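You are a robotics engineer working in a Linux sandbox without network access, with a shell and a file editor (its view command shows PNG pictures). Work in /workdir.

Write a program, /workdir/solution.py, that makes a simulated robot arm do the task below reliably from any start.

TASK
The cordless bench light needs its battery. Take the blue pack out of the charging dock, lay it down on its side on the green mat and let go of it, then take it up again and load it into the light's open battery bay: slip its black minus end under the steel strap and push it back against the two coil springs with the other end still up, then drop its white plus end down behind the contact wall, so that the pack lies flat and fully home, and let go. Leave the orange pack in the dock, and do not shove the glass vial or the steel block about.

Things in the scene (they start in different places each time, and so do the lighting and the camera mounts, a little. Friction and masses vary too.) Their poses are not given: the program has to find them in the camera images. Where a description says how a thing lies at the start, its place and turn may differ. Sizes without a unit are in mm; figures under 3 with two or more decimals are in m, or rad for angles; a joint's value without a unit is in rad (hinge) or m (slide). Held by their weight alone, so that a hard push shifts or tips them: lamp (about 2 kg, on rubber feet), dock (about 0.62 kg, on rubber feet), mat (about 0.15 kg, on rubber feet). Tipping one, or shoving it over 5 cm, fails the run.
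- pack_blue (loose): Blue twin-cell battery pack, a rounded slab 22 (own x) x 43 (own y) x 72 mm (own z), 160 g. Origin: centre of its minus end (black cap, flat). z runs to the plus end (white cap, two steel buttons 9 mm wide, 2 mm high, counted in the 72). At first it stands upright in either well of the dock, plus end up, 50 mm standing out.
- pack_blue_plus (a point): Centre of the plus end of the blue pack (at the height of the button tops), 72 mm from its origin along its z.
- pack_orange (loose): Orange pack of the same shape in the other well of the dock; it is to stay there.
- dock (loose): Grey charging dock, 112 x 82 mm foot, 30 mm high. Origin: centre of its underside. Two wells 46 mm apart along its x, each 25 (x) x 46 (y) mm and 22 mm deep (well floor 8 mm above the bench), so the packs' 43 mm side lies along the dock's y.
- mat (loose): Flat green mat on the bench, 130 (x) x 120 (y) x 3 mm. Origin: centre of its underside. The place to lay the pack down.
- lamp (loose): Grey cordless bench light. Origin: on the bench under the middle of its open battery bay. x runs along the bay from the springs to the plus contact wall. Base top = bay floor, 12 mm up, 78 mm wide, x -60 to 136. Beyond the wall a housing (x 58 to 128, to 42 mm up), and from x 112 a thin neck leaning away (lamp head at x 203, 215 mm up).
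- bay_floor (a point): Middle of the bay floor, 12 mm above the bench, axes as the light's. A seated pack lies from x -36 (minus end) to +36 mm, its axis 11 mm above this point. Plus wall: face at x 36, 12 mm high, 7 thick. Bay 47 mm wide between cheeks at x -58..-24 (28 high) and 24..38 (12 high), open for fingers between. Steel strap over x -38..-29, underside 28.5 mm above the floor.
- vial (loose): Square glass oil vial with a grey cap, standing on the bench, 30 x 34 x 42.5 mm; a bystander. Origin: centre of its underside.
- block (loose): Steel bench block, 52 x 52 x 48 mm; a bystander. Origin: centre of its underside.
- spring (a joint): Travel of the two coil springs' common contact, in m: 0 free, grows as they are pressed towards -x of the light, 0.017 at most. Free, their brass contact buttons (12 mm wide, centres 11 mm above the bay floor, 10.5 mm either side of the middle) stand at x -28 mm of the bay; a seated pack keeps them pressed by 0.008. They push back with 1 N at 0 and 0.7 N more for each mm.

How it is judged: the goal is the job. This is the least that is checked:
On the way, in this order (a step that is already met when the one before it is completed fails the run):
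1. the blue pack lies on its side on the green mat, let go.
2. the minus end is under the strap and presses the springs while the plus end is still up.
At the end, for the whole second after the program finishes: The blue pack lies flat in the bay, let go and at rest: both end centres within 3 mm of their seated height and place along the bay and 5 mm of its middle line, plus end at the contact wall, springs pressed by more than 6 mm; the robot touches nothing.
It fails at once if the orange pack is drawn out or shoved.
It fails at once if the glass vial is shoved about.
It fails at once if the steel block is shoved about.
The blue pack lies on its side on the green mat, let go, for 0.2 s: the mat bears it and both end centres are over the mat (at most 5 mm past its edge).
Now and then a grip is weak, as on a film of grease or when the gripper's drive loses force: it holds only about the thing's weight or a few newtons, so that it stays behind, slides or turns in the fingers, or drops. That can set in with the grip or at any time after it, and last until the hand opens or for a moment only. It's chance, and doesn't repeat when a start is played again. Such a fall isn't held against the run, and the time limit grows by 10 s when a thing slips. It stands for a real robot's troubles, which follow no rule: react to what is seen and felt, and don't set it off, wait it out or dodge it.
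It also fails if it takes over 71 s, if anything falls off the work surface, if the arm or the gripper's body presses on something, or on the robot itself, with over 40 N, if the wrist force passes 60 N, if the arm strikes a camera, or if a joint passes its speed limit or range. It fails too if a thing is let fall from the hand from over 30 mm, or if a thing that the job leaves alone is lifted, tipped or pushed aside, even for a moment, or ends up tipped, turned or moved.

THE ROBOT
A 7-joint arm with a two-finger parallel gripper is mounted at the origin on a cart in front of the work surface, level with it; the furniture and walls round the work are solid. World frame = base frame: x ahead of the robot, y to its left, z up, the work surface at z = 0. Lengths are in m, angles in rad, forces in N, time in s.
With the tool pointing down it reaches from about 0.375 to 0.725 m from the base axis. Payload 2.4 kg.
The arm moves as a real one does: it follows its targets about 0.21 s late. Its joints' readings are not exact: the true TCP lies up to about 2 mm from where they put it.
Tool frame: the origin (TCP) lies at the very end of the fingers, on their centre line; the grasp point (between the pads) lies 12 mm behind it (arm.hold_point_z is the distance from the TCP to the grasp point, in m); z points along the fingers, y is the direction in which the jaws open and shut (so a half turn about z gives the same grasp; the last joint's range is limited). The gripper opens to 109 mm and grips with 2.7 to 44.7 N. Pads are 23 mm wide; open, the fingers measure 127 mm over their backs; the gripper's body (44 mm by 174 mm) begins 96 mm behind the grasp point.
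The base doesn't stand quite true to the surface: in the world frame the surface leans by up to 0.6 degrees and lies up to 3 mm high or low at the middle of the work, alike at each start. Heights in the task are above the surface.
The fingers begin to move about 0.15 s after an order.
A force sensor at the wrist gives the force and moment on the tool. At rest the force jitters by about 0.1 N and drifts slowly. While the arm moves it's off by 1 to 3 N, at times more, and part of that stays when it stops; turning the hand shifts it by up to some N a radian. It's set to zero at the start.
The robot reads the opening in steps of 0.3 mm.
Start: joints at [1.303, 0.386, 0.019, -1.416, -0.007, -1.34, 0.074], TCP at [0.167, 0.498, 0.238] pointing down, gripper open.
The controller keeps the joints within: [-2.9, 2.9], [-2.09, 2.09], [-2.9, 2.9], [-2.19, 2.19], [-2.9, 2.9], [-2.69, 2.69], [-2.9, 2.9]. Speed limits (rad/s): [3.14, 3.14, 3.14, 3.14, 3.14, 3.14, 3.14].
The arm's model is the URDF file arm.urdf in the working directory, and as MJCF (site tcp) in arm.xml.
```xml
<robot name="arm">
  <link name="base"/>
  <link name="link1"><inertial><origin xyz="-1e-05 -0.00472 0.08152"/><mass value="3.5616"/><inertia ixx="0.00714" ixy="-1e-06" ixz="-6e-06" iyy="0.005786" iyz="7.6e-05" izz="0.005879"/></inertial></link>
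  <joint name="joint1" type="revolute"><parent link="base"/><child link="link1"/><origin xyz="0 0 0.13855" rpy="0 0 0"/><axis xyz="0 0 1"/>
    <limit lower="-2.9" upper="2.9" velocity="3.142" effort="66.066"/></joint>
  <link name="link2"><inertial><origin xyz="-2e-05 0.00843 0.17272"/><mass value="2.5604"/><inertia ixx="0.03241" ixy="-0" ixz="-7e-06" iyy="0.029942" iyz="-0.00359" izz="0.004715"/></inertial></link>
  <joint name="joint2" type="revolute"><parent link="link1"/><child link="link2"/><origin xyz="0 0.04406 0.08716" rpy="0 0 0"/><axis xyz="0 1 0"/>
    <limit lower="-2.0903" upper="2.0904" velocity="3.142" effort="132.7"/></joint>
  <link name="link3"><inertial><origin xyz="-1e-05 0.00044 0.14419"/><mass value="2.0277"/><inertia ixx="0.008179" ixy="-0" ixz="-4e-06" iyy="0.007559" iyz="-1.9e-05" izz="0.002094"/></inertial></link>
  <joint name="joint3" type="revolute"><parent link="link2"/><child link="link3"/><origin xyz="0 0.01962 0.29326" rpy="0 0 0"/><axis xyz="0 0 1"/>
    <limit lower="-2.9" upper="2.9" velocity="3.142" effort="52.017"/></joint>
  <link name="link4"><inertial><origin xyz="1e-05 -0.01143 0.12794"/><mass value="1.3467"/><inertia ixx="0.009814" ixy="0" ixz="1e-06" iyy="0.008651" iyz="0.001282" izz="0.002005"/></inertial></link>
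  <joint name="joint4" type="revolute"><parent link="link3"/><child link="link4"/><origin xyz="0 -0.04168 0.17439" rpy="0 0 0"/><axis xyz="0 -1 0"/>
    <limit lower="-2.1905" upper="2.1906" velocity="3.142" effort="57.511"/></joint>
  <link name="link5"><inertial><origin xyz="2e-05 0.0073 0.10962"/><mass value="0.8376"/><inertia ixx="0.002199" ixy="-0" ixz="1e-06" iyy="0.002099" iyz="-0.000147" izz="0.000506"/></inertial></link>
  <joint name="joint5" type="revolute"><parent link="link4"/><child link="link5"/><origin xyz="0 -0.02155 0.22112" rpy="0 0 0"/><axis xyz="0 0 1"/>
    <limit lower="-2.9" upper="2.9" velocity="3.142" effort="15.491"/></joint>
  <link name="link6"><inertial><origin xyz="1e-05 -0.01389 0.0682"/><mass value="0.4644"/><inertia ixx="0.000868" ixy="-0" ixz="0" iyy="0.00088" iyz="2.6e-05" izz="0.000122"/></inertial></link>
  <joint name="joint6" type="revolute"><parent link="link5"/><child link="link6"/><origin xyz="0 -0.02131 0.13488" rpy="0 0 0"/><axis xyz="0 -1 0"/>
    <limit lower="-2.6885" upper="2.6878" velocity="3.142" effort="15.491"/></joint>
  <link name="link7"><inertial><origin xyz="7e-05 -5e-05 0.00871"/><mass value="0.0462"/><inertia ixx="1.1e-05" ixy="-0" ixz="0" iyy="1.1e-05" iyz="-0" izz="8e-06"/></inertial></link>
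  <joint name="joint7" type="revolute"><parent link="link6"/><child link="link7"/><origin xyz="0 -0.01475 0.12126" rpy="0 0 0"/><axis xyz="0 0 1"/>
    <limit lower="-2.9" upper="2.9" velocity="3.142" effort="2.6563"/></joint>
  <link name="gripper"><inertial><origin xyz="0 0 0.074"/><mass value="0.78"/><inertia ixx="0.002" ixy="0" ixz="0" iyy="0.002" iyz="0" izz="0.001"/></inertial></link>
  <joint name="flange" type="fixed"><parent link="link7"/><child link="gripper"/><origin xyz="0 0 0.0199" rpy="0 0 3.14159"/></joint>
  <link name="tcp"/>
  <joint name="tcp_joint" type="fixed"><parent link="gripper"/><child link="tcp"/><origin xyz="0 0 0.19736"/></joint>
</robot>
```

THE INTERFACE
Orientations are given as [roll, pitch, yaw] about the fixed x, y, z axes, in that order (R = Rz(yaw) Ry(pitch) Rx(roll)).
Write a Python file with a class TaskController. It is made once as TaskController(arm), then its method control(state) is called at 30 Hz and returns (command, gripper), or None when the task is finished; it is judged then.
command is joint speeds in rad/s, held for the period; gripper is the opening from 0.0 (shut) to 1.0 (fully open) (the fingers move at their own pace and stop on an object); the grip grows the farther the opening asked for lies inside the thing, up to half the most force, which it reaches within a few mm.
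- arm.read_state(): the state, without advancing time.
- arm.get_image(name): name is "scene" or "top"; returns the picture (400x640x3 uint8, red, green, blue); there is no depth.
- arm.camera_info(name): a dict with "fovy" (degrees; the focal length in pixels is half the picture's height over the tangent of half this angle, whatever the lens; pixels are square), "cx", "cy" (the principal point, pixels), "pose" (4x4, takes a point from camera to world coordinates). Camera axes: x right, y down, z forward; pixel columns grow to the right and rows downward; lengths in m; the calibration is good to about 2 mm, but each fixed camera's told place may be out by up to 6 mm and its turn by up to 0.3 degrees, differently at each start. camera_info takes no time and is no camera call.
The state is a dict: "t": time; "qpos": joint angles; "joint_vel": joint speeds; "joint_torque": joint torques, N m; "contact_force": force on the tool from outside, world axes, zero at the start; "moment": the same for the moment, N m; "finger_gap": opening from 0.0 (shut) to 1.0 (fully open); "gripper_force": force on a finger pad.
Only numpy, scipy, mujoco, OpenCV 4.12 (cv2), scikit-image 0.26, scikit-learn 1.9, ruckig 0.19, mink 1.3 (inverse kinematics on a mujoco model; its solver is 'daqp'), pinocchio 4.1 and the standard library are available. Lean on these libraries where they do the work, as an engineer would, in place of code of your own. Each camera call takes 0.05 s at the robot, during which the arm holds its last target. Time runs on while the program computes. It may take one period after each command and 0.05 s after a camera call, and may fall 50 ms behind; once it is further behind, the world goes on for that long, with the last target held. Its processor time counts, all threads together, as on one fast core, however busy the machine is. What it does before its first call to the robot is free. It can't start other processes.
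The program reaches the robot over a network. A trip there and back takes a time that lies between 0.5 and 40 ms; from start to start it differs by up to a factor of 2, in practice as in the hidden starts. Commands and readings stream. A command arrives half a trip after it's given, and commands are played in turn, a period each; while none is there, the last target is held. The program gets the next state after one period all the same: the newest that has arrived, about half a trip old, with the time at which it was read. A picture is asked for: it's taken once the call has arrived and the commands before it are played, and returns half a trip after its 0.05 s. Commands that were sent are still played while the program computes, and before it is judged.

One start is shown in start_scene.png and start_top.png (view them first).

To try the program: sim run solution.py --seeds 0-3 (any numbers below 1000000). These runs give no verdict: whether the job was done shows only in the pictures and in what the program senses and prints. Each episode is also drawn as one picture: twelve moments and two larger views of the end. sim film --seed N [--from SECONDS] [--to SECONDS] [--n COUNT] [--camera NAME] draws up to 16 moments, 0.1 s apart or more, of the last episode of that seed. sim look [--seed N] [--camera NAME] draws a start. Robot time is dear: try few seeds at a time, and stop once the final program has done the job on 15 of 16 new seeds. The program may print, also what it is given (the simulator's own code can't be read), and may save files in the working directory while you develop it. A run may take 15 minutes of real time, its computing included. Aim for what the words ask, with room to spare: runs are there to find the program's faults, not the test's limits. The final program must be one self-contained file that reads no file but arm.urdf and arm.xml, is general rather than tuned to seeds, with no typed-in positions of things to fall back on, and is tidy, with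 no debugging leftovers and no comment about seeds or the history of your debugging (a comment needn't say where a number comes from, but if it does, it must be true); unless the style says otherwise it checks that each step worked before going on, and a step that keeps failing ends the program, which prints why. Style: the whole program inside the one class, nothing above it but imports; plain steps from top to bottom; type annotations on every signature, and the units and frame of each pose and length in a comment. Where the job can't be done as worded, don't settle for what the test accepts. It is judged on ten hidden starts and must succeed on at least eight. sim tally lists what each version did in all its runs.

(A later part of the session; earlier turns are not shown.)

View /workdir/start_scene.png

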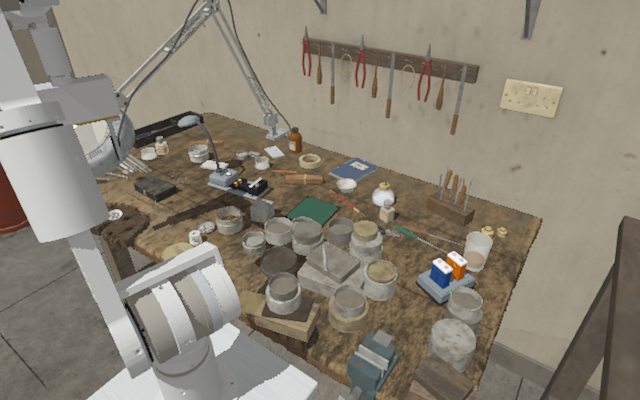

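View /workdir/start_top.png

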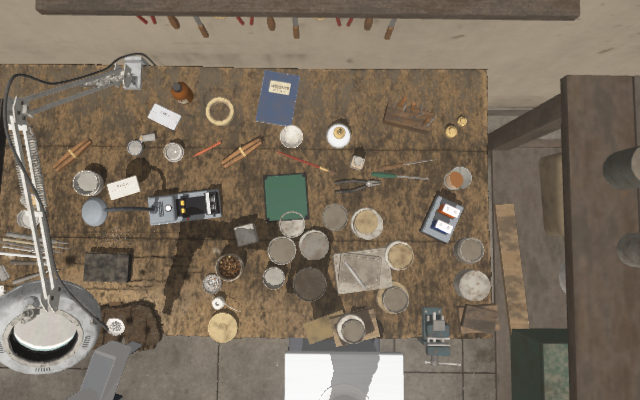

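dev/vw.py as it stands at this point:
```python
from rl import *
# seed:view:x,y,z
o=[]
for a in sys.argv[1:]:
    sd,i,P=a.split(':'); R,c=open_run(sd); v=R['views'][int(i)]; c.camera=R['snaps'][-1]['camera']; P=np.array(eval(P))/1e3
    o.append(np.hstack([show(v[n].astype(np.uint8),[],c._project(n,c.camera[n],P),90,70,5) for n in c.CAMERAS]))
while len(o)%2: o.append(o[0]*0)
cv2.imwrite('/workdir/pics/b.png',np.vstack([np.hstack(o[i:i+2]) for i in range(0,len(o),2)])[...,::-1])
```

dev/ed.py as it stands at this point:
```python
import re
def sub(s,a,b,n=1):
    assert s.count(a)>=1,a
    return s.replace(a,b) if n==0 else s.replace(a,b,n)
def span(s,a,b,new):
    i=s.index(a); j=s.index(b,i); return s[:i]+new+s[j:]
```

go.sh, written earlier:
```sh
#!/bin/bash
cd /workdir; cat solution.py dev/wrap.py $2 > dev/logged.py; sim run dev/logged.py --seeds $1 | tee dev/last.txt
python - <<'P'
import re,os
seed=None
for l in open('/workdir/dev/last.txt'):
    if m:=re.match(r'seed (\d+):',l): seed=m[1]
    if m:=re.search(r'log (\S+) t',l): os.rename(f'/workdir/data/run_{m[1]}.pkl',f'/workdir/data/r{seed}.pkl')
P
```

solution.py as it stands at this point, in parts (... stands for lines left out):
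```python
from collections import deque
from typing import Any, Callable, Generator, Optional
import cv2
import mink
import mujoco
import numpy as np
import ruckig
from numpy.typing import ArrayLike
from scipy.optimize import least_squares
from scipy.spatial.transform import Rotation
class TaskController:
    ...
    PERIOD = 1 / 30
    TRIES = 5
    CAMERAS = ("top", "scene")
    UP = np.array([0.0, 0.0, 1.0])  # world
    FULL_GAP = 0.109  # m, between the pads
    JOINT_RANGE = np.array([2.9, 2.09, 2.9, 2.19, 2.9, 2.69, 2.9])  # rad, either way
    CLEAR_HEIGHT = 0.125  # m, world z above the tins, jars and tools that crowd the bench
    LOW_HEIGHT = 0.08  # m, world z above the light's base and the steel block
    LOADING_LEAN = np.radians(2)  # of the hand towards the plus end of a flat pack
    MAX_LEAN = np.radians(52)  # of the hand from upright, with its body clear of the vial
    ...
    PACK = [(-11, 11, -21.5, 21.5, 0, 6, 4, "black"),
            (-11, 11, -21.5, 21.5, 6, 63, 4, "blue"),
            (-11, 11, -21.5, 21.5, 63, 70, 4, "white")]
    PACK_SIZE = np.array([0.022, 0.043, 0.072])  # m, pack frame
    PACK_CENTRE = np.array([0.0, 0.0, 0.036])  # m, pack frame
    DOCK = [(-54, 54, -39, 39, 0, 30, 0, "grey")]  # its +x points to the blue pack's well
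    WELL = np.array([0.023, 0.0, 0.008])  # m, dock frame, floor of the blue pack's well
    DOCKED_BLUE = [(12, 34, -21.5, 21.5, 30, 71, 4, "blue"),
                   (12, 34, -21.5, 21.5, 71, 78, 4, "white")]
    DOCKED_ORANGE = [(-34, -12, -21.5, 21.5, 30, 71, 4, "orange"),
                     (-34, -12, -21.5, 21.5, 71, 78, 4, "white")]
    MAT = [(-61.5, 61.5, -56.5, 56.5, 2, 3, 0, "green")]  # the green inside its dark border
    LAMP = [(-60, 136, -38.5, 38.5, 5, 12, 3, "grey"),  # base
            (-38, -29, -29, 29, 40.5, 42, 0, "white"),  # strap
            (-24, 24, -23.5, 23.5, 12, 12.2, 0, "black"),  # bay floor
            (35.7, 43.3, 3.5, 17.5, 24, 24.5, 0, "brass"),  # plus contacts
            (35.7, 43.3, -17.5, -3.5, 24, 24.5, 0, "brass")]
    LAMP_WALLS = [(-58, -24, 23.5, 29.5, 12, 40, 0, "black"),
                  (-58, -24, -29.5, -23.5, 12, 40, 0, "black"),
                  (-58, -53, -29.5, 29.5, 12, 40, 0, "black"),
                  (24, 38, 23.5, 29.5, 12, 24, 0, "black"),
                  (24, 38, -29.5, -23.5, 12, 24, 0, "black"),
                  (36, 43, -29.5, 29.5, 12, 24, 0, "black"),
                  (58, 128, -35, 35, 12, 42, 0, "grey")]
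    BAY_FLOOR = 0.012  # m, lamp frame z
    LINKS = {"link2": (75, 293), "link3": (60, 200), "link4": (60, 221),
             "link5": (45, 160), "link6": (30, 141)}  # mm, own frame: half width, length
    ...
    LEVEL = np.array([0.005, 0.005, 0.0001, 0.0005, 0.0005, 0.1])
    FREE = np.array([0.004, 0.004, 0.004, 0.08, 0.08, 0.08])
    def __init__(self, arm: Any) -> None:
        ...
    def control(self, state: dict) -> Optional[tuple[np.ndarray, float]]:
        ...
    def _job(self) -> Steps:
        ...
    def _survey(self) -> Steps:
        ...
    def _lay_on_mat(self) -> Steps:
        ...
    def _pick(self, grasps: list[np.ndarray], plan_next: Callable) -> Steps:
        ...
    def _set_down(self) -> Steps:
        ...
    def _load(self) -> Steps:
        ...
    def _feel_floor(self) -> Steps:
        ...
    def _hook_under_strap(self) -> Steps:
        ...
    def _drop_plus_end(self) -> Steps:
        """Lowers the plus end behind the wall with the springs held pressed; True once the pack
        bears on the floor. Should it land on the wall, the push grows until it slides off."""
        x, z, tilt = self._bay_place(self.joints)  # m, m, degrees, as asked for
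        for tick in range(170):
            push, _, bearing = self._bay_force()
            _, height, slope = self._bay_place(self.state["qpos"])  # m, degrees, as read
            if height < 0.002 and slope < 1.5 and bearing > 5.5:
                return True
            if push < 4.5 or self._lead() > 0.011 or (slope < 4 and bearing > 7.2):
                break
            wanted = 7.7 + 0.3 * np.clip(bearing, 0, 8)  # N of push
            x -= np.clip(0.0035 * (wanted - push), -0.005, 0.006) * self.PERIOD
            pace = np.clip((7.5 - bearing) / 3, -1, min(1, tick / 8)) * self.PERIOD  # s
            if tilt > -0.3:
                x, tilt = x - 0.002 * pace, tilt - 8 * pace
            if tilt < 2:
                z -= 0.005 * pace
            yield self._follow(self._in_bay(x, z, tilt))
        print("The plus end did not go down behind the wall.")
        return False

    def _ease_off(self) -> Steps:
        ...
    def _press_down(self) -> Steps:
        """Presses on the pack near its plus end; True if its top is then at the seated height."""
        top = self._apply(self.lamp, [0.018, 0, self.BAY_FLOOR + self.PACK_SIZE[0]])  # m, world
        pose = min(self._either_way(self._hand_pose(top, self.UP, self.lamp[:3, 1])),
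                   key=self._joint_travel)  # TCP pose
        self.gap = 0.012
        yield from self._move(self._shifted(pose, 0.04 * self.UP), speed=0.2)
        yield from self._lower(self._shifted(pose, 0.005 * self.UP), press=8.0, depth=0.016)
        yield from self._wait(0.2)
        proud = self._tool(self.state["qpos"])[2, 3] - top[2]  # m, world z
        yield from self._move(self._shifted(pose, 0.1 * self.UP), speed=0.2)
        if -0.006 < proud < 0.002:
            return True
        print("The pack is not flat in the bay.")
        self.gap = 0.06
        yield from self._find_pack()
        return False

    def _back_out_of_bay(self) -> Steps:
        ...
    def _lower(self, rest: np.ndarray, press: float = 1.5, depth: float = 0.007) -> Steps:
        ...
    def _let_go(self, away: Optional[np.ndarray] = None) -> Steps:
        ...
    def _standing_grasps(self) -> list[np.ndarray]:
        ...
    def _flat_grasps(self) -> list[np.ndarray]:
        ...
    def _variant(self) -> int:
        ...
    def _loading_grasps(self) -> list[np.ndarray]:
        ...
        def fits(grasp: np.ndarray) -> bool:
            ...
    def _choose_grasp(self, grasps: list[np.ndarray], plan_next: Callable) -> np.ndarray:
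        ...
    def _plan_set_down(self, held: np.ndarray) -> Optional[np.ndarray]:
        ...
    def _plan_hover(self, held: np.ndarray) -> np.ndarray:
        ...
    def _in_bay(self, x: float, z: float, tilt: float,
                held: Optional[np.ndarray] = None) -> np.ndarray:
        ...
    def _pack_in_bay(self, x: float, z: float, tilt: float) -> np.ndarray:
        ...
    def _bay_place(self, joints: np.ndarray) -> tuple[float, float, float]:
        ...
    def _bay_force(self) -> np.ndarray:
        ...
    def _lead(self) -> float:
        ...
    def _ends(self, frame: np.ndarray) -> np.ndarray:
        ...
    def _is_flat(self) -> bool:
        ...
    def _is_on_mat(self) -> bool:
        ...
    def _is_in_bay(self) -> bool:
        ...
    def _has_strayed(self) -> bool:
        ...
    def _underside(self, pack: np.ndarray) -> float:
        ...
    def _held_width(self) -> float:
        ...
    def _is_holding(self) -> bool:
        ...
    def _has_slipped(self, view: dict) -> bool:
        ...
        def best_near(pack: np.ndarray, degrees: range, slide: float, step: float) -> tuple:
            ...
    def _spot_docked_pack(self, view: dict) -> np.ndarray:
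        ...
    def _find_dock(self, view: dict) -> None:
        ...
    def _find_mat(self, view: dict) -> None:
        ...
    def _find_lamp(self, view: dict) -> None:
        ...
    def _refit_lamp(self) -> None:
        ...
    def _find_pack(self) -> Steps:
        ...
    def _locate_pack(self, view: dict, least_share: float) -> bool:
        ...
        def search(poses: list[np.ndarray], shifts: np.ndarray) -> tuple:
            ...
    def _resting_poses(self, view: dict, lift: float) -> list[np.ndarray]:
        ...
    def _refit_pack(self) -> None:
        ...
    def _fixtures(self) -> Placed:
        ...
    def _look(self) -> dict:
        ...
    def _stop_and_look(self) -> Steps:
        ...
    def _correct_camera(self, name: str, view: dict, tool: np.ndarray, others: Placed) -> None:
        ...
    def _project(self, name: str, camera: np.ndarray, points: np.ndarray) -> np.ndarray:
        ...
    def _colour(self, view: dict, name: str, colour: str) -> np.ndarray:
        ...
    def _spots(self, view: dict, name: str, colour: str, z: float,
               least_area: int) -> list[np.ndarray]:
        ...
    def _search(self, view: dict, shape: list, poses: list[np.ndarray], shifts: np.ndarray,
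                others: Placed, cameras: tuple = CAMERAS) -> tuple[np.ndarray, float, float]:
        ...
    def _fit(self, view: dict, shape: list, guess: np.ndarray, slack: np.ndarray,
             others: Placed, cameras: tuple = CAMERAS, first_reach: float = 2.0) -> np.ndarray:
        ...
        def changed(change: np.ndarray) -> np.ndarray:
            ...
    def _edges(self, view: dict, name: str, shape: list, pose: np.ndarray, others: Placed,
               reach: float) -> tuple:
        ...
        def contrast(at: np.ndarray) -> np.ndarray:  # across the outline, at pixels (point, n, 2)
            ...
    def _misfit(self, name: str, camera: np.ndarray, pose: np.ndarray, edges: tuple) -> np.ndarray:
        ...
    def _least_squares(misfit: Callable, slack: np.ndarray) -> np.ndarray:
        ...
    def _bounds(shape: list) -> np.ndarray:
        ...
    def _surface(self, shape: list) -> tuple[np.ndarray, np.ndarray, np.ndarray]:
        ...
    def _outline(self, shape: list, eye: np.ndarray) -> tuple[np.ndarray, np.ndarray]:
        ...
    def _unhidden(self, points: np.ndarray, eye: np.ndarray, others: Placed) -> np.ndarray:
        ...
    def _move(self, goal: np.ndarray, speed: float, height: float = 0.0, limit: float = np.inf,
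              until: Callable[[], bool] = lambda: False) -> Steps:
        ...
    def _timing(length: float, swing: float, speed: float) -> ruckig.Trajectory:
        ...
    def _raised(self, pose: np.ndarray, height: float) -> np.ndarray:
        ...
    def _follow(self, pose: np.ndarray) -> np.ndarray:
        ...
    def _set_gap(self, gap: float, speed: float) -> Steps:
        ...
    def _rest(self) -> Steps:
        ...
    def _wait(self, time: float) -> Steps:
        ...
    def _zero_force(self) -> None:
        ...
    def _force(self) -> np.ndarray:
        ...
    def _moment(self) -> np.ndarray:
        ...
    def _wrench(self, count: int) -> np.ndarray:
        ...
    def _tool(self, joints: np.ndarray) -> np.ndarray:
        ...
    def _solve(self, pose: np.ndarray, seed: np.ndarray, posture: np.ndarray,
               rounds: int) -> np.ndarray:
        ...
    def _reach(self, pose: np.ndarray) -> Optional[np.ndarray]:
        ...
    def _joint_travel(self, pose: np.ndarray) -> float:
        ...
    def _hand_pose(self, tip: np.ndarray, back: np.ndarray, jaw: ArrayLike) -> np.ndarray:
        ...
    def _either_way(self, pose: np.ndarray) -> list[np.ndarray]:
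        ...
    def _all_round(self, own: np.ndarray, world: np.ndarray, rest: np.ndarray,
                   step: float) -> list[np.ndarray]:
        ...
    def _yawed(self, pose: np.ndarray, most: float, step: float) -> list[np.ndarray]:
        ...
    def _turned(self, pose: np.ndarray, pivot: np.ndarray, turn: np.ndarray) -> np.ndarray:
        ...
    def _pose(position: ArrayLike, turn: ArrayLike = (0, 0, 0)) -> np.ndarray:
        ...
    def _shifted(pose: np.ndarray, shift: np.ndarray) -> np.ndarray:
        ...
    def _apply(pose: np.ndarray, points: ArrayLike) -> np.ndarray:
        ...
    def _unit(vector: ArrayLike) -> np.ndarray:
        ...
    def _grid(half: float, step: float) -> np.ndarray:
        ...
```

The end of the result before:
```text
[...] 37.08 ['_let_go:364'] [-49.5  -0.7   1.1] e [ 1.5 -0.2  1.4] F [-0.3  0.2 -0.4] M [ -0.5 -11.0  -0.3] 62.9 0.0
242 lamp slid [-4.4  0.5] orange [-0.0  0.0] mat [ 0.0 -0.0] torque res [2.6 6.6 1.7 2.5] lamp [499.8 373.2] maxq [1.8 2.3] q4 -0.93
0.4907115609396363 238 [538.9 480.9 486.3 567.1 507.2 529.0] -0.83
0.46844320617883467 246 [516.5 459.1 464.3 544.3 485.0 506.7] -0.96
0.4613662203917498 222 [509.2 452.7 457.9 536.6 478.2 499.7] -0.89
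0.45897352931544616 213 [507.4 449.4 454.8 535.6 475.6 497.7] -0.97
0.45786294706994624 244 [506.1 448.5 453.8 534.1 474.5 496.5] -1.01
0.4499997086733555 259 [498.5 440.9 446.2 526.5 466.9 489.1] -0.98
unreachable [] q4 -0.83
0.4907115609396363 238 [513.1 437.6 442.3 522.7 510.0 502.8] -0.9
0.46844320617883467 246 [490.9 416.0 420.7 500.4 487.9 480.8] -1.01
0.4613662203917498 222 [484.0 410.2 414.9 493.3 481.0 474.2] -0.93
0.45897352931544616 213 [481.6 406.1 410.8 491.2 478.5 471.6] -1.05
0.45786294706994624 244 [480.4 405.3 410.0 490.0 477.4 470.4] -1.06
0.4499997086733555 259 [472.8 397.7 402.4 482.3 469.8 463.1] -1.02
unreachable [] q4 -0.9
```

```bash
cd /workdir && python dev/rl.py 242 t 40.2 42.8 3 | cut -c1-130; python dev/rl.py 242 fits | tail -5; python dev/rl.py 242 t 29.6 31.6 4; python dev/vw.py 242:7:500,373,25 109:7:525,403,25; sim film --seed 242 --from 36 --to 44.8 --n 4
```

View /workdir/pics/b.png

```text
40.25 ['_lower:348'] [503.5 391.1  50.4] e [ 0.4 -0.3 -4.3] F [-0.8 -0.4  0.1] M [ 1.1 -0.6  0.0] 11.9 0.0
40.35 ['_lower:349'] [503.7 390.9  48.0] e [ 0.2 -0.1 -1.8] F [-0.5 -0.2  0.1] M [0.6 1.4 0.0] 11.9 0.0
40.45 ['_lower:349'] [503.9 390.8  46.9] e [-0.0 -0.0 -0.8] F [-0.4 -0.3  0.5] M [ 1.6 -1.1 -0.6] 11.9 0.0
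40.55 ['_lower:349'] [504.0 390.8  46.5] e [-0.1  0.0 -0.4] F [-0.3 -0.2  0.3] M [ 1.2 -0.4 -0.6] 11.9 0.0
40.65 ['_lower:351'] [504.0 390.7  46.3] e [-0.1  0.0 -0.2] F [-0.2 -0.2  0.3] M [1.1 0.5 1.5] 11.9 0.0
40.75 ['_lower:351'] [504.0 390.7  46.3] e [-0.1  0.0 -0.4] F [-0.4 -0.4  0.3] M [ 0.5 -1.1  0.5] 11.9 0.0
40.85 ['_lower:351'] [504.0 390.7  46.1] e [-0.1  0.0 -0.8] F [-0.2 -0.4  0.3] M [ 0.8 -0.9 -0.7] 11.9 0.0
40.95 ['_lower:351'] [504.0 390.7  45.9] e [-0.1  0.0 -1.3] F [-0.4 -0.5  0.3] M [ 0.1 -1.8 -0.2] 11.9 0.0
41.05 ['_lower:351'] [503.9 390.7  45.4] e [-0.1  0.0 -1.6] F [-0.4 -0.1  0.4] M [ 0.7 -0.2 -0.3] 11.9 0.0
41.15 ['_lower:351'] [504.0 390.7  44.8] e [-0.1  0.1 -1.7] F [-0.2 -0.2  0.4] M [ 0.4 -0.4  0.4] 11.9 0.0
41.25 ['_lower:351'] [503.9 390.7  44.0] e [-0.1  0.1 -1.8] F [-0.2 -0.3  0.4] M [ 0.7 -0.3  0.8] 11.9 0.0
41.35 ['_lower:351'] [503.9 390.7  43.2] e [-0.1  0.1 -1.8] F [-0.5 -0.3  0.3] M [-0.0 -0.7  0.5] 11.9 0.0
41.45 ['_lower:351'] [503.9 390.7  42.5] e [-0.1  0.1 -1.8] F [-0.3 -0.4  0.1] M [ 0.8 -0.8  0.5] 11.9 0.0
41.55 ['_lower:351'] [503.9 390.7  41.7] e [-0.1  0.1 -1.8] F [-0.4 -0.2  0.2] M [ 0.2 -0.5  0.1] 11.9 0.0
41.65 ['_lower:351'] [503.9 390.7  40.9] e [-0.1  0.1 -1.8] F [-0.5 -0.1  0.3] M [ 1.2 -0.4  0.3] 11.9 0.0
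41.75 ['_lower:351'] [503.9 390.7  40.1] e [-0.1  0.1 -1.8] F [-0.5 -0.1  0.2] M [ 0.8 -0.4  0.2] 11.9 0.0
41.85 ['_lower:351'] [503.9 390.7  39.3] e [-0.1  0.1 -1.8] F [-0.7  0.0  0.0] M [ 0.5 -1.0  0.5] 11.9 0.0
41.95 ['_lower:351'] [503.9 390.7  38.5] e [-0.1  0.1 -1.8] F [-0.4 -0.1  0.1] M [ 0.5 -0.0 -0.2] 11.9 0.0
42.05 ['_lower:351'] [503.9 390.7  37.7] e [-0.1  0.1 -1.8] F [-0.4 -0.4  0.2] M [ 0.5 -0.1  0.0] 11.9 0.0
42.15 ['_lower:351'] [503.9 390.7  36.9] e [-0.1  0.1 -1.8] F [-0.5 -0.1  0.3] M [ 1.4 -0.3  0.1] 11.9 0.0
42.25 ['_lower:351'] [504.0 390.7  36.7] e [-0.1  0.0 -2.5] F [-1.4 -0.8  4.8] M [-10.1  28.2   0.9] 11.9 2.3
42.35 ['_lower:351'] [504.0 390.7  36.7] e [-0.1  0.0 -3.2] F [-2.4 -1.3  8.3] M [-20.8  54.0  -0.1] 11.9 4.1
42.45 ['_press_down:326'] [504.0 390.7  36.6] e [-0.0 -0.0  0.0] F [-3.2 -1.7 10.8] M [-28.0  71.1  -0.1] 11.9 5.2
42.55 ['_press_down:326'] [504.0 390.7  36.6] e [-0.0 -0.0  0.0] F [-3.0 -1.4 10.6] M [-27.0  68.3  -0.2] 11.9 5.2
42.65 ['_press_down:328'] [504.0 390.7  36.6] e [0.0 0.0 0.3] F [-2.3 -1.1 10.2] M [-15.0  51.7  -0.4] 11.9 5.0
42.75 ['_press_down:328'] [504.0 390.7  36.7] e [0.0 0.0 3.7] F [-1.7 -0.7 10.0] M [-6.5 41.9  0.3] 11.9 4.8
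17.4 4 3 [563.5 214.2  17.4] x [  0.0   0.0 -57.3] z [ 21.7 -53.0   0.0] d [-0.7 -0.7 -0.0]
21.4 4 3 [562.0 213.7  17.4] x [  0.0   0.0 -57.3] z [ 21.3 -53.2   0.0] d [-1.4 -0.6 -0.0]
28.3 1 2 [501.3 377.3   3.4] x [12.9 55.8 -0.0] z [ 0.0  0.0 57.3] d [ 0.5 -3.2 -0.0]
31.1 1 2 [501.4 377.7   1.2] x [12.9 55.8 -0.0] z [ 0.0  0.0 57.3] d [ 0.1  0.4 -0.0]
38.4 7 2 [499.8 373.2   1.2] x [12.9 55.8 -0.0] z [ 0.0  0.0 57.3] d [-1.6 -4.5 -0.0]
29.61 ['_lower:349'] [-15.0   5.8  16.8] e [1.0 0.6 0.4] F [ 0.1  0.1 -1.1] M [-0.6 10.0  0.6] 43.0 22.3
29.74 ['_lower:351'] [-14.4   5.9  16.9] e [0.3 0.1 0.1] F [ 0.1  0.4 -1.2] M [-1.3  9.9 -0.6] 43.0 22.3
29.88 ['_lower:351'] [-13.9   5.9  17.0] e [-0.1 -0.2 -0.5] F [-0.1  0.1 -1.1] M [-0.7  9.1 -1.1] 43.0 22.3
30.01 ['_lower:351'] [-13.6   5.8  17.0] e [-0.4 -0.5 -1.3] F [-0.2 -0.0 -1.2] M [-1.2  9.8  0.0] 43.0 22.3
30.14 ['_lower:351'] [-13.2   5.6  17.0] e [-0.8 -0.7 -2.2] F [-0.1  0.2 -1.0] M [-0.3  8.8  0.4] 43.0 22.3
30.27 ['_lower:351'] [-12.8   5.3  17.1] e [-1.2 -0.9 -3.1] F [-0.1  0.1 -1.1] M [-0.8  9.7  0.9] 43.0 22.3
30.41 ['_lower:351'] [-12.7   5.1  17.1] e [-1.3 -0.6 -3.9] F [-0.3  0.2 -1.1] M [ 0.6 10.0  0.1] 43.0 22.3
30.54 ['_lower:351'] [-13.3   3.5  17.1] e [-0.6 -0.0 -3.4] F [-0.5  0.1 -1.4] M [ 0.6 10.6 -0.3] 43.0 22.3
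30.68 ['_lower:351'] [-13.8   1.7  17.1] e [-0.2  0.1 -2.6] F [-0.7  0.2 -1.1] M [-0.7  9.9  0.1] 43.0 22.3
30.81 ['_lower:351'] [-14.0   0.2  17.0] e [ 0.0  0.2 -2.2] F [-0.1  0.3 -0.6] M [0.4 9.0 0.2] 43.0 22.3
30.94 ['_lower:351'] [-13.8  -0.8  17.0] e [-0.2  0.3 -2.3] F [ 0.1  0.1 -0.4] M [ 0.8  7.1 -0.2] 43.0 22.3
31.07 ['_lower:351'] [-14.0  -2.0  17.0] e [-0.0  0.2 -2.0] F [-0.1  0.2 -0.5] M [ 0.9  6.7 -0.5] 43.0 22.3
31.21 ['_hook_under_strap:264'] [-14.3  -0.1  17.0] e [-0.0  0.0  0.1] F [-0.8  0.9  2.9] M [18.0 14.8  1.2] 43.0 22.4
31.34 ['_hook_under_strap:264'] [-14.3  -0.1  17.0] e [-0.1  0.1  0.4] F [-0.8  1.0  3.0] M [17.5 15.1  1.4] 43.0 22.4
31.48 ['_hook_under_strap:264'] [-14.3  -0.1  17.0] e [-0.2  0.1  1.0] F [-0.3  0.5  2.7] M [8.2 3.6 1.3] 43.0 22.4
picture: /workdir/pics/part_0_242.png
```

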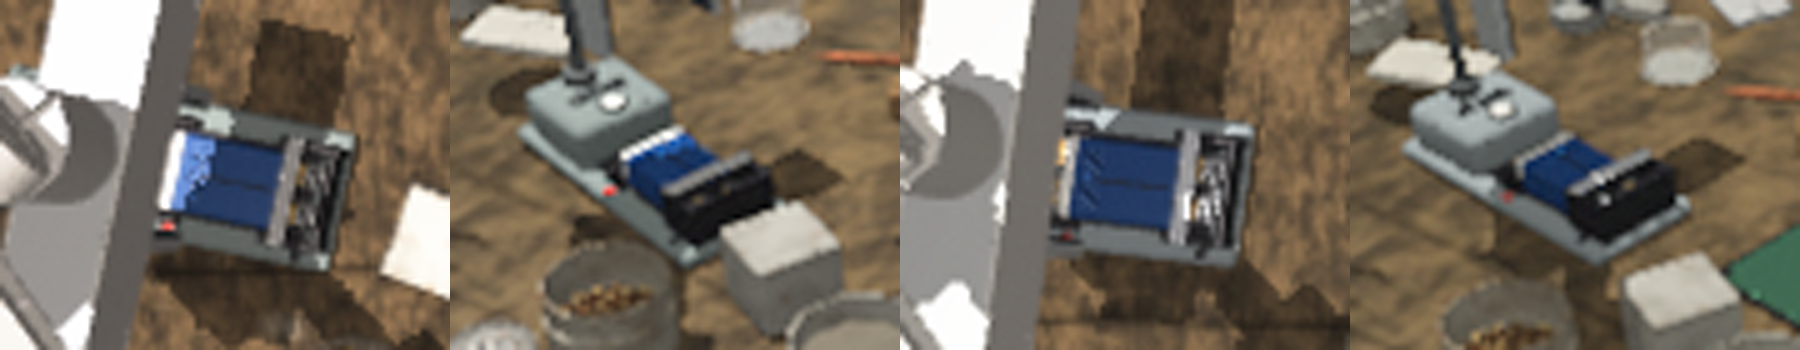

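```bash
cd /workdir && cat > dev/e14.py <<'E'
from ed import *
s=open('/workdir/solution.py').read()
s=sub(s,"        for tick in range(170):\n","        stalled = 0.0  # s for which the pack has borne hard on something\n        for tick in range(200):\n")
s=sub(s,"            if push < 4.5 or self._lead() > 0.011 or (slope < 4 and bearing > 7.2):\n","            stalled = stalled + self.PERIOD if bearing > 6.5 else 0.0\n            if push < 4.5 or self._lead() > 0.011 or stalled > 1.5:\n")
s=sub(s,"-0.006 < proud < 0.002","-0.006 < proud < 0.0028")
s=sub(s,'''print("The plus end did not go down behind the wall.")''','''print("The plus end was not felt to go down behind the wall.")''')
open('/workdir/solution.py','w').write(s)
E
cd dev && python e14.py && cd .. && dev/go.sh 238,242 dev/x.py 2>&1 | grep -v drawn; python dev/sum.py 238 242; python dev/rl.py 242 t 33 39 5
```

View /workdir/pics/a.png

```text
seed 238: ran (50.15 s, 1.69 s of it while the program computed)
  peaks (forces smoothed over 0.04 s; joint_speed as a share of its limit): {'wrist_N': 12.82, 'joint_speed': 0.75}
  printed:
    The pack did not come along.
    10.8 15 31.6 0.81 | 10.8 72 24.0 0.77 | 10.8 7 25.9 0.8 | 10.8 73 26.1 0.8 | 10.8 27 26.1 0.8 | 10.8 27 26.1 0.8 | 10.8 27 27.3 0.81 | 20.3 3 60.5 0.9 | 20.3 25 56.8 0.87 | 20.3 7 59.8 0.89 | 24.9 15 -33.4 0.18 | 24.9 72 69.8 0.88 | 24.9 7 76.8 0.92 | 36.2 3 31.9 0.75 | 36.2 25 33.1 0.76 | 36.2 7 35.6 0.77 | 
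    floor 0.000241936374814105
    48.3 15 41.1 0.8 | 48.3 72 26.9 0.71 | 48.3 7 28.1 0.72 | 48.3 73 30.5 0.7 | 48.3 27 40.1 0.78 | 48.3 27 44.5 0.81 | 48.3 27 45.8 0.83 | The pack is seated in the bay.
    log 0.46273 t 48.3
seed 242: ran (41.8 s, 0.94 s of it while the program computed)
  peaks (forces smoothed over 0.04 s; joint_speed as a share of its limit): {'wrist_N': 13.13, 'joint_speed': 0.74}
  printed:
    11.9 3 66.9 0.92 | 11.9 25 64.2 0.91 | 11.9 7 65.6 0.92 | 17.5 15 -25.8 0.23 | 17.5 72 64.3 0.86 | 17.5 7 77.4 0.93 | 28.5 3 52.0 0.94 | 28.5 25 50.8 0.93 | 28.5 7 53.8 0.92 | 
    floor 8.53874685430257e-06
    40.3 15 58.1 0.93 | The pack is seated in the bay.
    log 0.44650 t 40.3
2 run
238 lamp slid [-0.0 -0.1] orange [-0.0 -0.0] mat [0.0 0.0] torque res [2.6 6.6 1.7 2.7] lamp [500.1 489.1] maxq [1.8 2.3] q4 -0.75
242 lamp slid [-7.8  0.6] orange [-0.0  0.0] mat [ 0.0 -0.0] torque res [2.6 6.6 1.7 2.5] lamp [498.8 369.4] maxq [1.8 2.3] q4 -0.93
33.04 ['_load:244'] [-19.1   2.1  15.8] e [-3.2  0.2 -0.4] F [-0.4  0.1 -0.9] M [-1.3 21.4  0.6] 43.0 22.2
33.21 ['_load:244'] [-21.4   2.1  15.4] e [-3.3  0.2 -0.5] F [-0.3  0.2 -1.0] M [-0.2 20.5 -0.4] 43.0 22.2
33.38 ['_load:244'] [-22.9   2.2  15.1] e [-4.1 -0.0 -0.8] F [ 1.4 -0.0 -0.9] M [-4.4 -8.6  1.7] 43.0 22.2
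33.54 ['_load:244'] [-24.2   2.3  14.9] e [-5.1  0.3 -1.3] F [ 2.2  0.9 -0.4] M [  8.2 -24.0   3.0] 43.0 22.2
33.71 ['_load:244'] [-26.4   2.4  14.5] e [-5.2  0.3 -1.6] F [ 3.8 -0.1 -0.5] M [ -1.9 -55.3   3.0] 43.0 22.2
33.88 ['_load:244'] [-28.5   2.4  14.1] e [-5.4  0.3 -2.0] F [ 4.4  0.0 -0.9] M [ -6.8 -83.8   2.8] 43.0 22.2
34.04 ['_load:244'] [-30.2   2.5  13.8] e [-5.4  0.3 -2.2] F [ 6.0 -0.2 -0.6] M [  -6.5 -106.8    3.7] 43.0 22.2
34.21 ['_load:244'] [-31.4   2.6  13.6] e [-5.4  0.2 -2.4] F [ 6.6 -0.2 -0.7] M [  -8.9 -121.4    4.3] 43.0 22.2
34.38 ['_load:244'] [-32.2   2.6  13.4] e [-5.5  0.2 -2.6] F [ 6.9 -0.4 -0.6] M [ -10.7 -132.5    4.3] 43.0 22.2
34.54 ['_load:245'] [-32.8   2.7  13.3] e [-5.3  0.2 -2.7] F [ 7.5 -0.5 -0.6] M [ -13.1 -141.6    4.5] 43.0 22.2
34.71 ['_load:245'] [-34.1   2.7  13.1] e [-4.3 -0.2 -3.1] F [ 6.6 -0.3 -1.2] M [  -6.6 -121.6    2.5] 43.0 22.2
34.88 ['_load:245'] [-35.3   3.3  12.4] e [-4.2 -0.2 -4.2] F [ 6.2  0.3 -1.1] M [   1.9 -112.7    4.1] 43.0 22.2
35.04 ['_load:245'] [-35.9   3.4  11.4] e [-4.9 -0.2 -4.4] F [ 5.9  0.4 -1.1] M [  -0.8 -120.4    3.4] 43.0 22.2
35.21 ['_load:245'] [-36.7   3.4  10.1] e [-5.1 -0.3 -4.5] F [ 6.8  0.4 -0.9] M [  -3.7 -128.3    3.7] 43.0 22.2
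35.38 ['_load:245'] [-37.4   3.3   8.9] e [-5.3 -0.3 -4.5] F [ 6.7  0.1 -1.1] M [  -4.7 -137.2    5.2] 43.0 22.2
35.54 ['_load:245'] [-38.0   3.3   7.6] e [-5.6 -0.3 -4.5] F [ 6.9 -0.3 -1.1] M [  -8.1 -143.8    5.0] 43.0 22.2
35.71 ['_load:245'] [-38.7   3.2   6.3] e [-5.7 -0.3 -4.5] F [ 6.9 -0.1 -1.4] M [  -7.1 -146.8    5.2] 43.0 22.2
35.88 ['_load:245'] [-40.6   3.1   4.8] e [-5.1 -0.5 -4.2] F [ 5.8  0.5 -1.2] M [   2.6 -124.0    3.0] 43.0 22.2
36.04 ['_load:245'] [-41.3   3.0   3.5] e [-5.7 -0.5 -4.9] F [ 6.3  0.2 -1.1] M [   1.6 -133.2    3.5] 43.0 22.2
36.21 ['_load:245'] [-42.0   2.7   2.2] e [-6.0 -0.5 -5.5] F [ 6.5  0.5 -0.4] M [   4.6 -137.6    4.1] 43.0 22.2
36.38 ['_load:245'] [-42.6   2.1   1.0] e [-6.4 -0.4 -5.0] F [6.8 0.1 0.3] M [   0.2 -144.0    5.7] 43.0 22.2
36.54 ['_load:245'] [-43.2   1.3   0.4] e [-6.5 -0.4 -4.6] F [ 6.8  0.1 -0.0] M [  -0.4 -151.5    6.7] 43.0 22.2
36.71 ['_load:245'] [-43.6   0.6   0.3] e [-6.7 -0.4 -4.7] F [7.1 0.4 0.2] M [   1.8 -157.0    6.7] 43.0 22.2
36.88 ['_load:245'] [-43.6   0.3   0.3] e [-7.2 -0.3 -5.3] F [ 7.1  0.6 -0.1] M [   6.9 -156.3    6.3] 43.0 22.2
37.04 ['_load:245'] [-43.5   0.2   0.3] e [-8.1 -0.3 -5.9] F [7.1 1.4 4.1] M [  30.6 -144.5    4.2] 43.0 22.2
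37.21 ['_ease_off:316'] [-43.5   0.0   0.3] e [-7.8 -0.3 -5.8] F [7.0 2.3 9.6] M [  63.5 -138.0    4.3] 43.0 22.2
37.38 ['_ease_off:316'] [-43.5   0.0   0.3] e [-6.3 -0.3 -5.6] F [ 6.7  2.5 10.7] M [  71.1 -133.6    3.8] 43.0 22.2
37.54 ['_ease_off:316'] [-43.6   0.1   0.3] e [-4.0 -0.2 -5.3] F [7.2 3.0 9.1] M [  78.5 -142.8    3.7] 43.0 22.2
37.71 ['_ease_off:316'] [-43.4   0.2   0.1] e [-1.8 -0.2 -5.1] F [5.3 2.4 7.4] M [  60.1 -109.6    4.1] 43.0 22.2
37.88 ['_ease_off:316'] [-42.3   0.4  -0.1] e [-0.6  0.0 -4.8] F [3.9 1.4 6.4] M [ 41.4 -81.6   5.6] 43.0 22.2
38.04 ['_let_go:361'] [-42.3   0.5  -0.3] e [ 0.3  0.1 -4.6] F [1.6 1.9 7.0] M [ 52.3 -38.2   7.5] 43.0 22.2
38.21 ['_let_go:362'] [-42.3   0.6  -0.5] e [ 0.3  0.1 -4.6] F [1.1 1.7 6.6] M [ 45.9 -29.7   9.2] 43.0 22.2
38.38 ['_let_go:362'] [-42.3   0.6  -0.5] e [ 0.3  0.1 -4.6] F [1.0 1.8 6.5] M [ 43.9 -30.0  10.5] 43.0 22.2
38.54 ['_set_gap:974'] [-43.1  -1.0  -0.6] e [ 1.1  1.4 -2.9] F [-0.5  0.5  0.1] M [ 0.2 -0.8  0.5] 48.9 0.0
38.71 ['_set_gap:974'] [-43.6  -2.8  -0.6] e [ 1.6  2.0 -1.1] F [-0.6 -0.7  1.7] M [-18.4  -2.6  -0.5] 60.8 0.9
38.88 ['_let_go:366'] [-43.8  -3.0  -0.5] e [ 1.8  3.0 -0.8] F [ 0.6 -0.6  4.1] M [ -4.8 -24.7  -1.8] 62.9 1.9
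```

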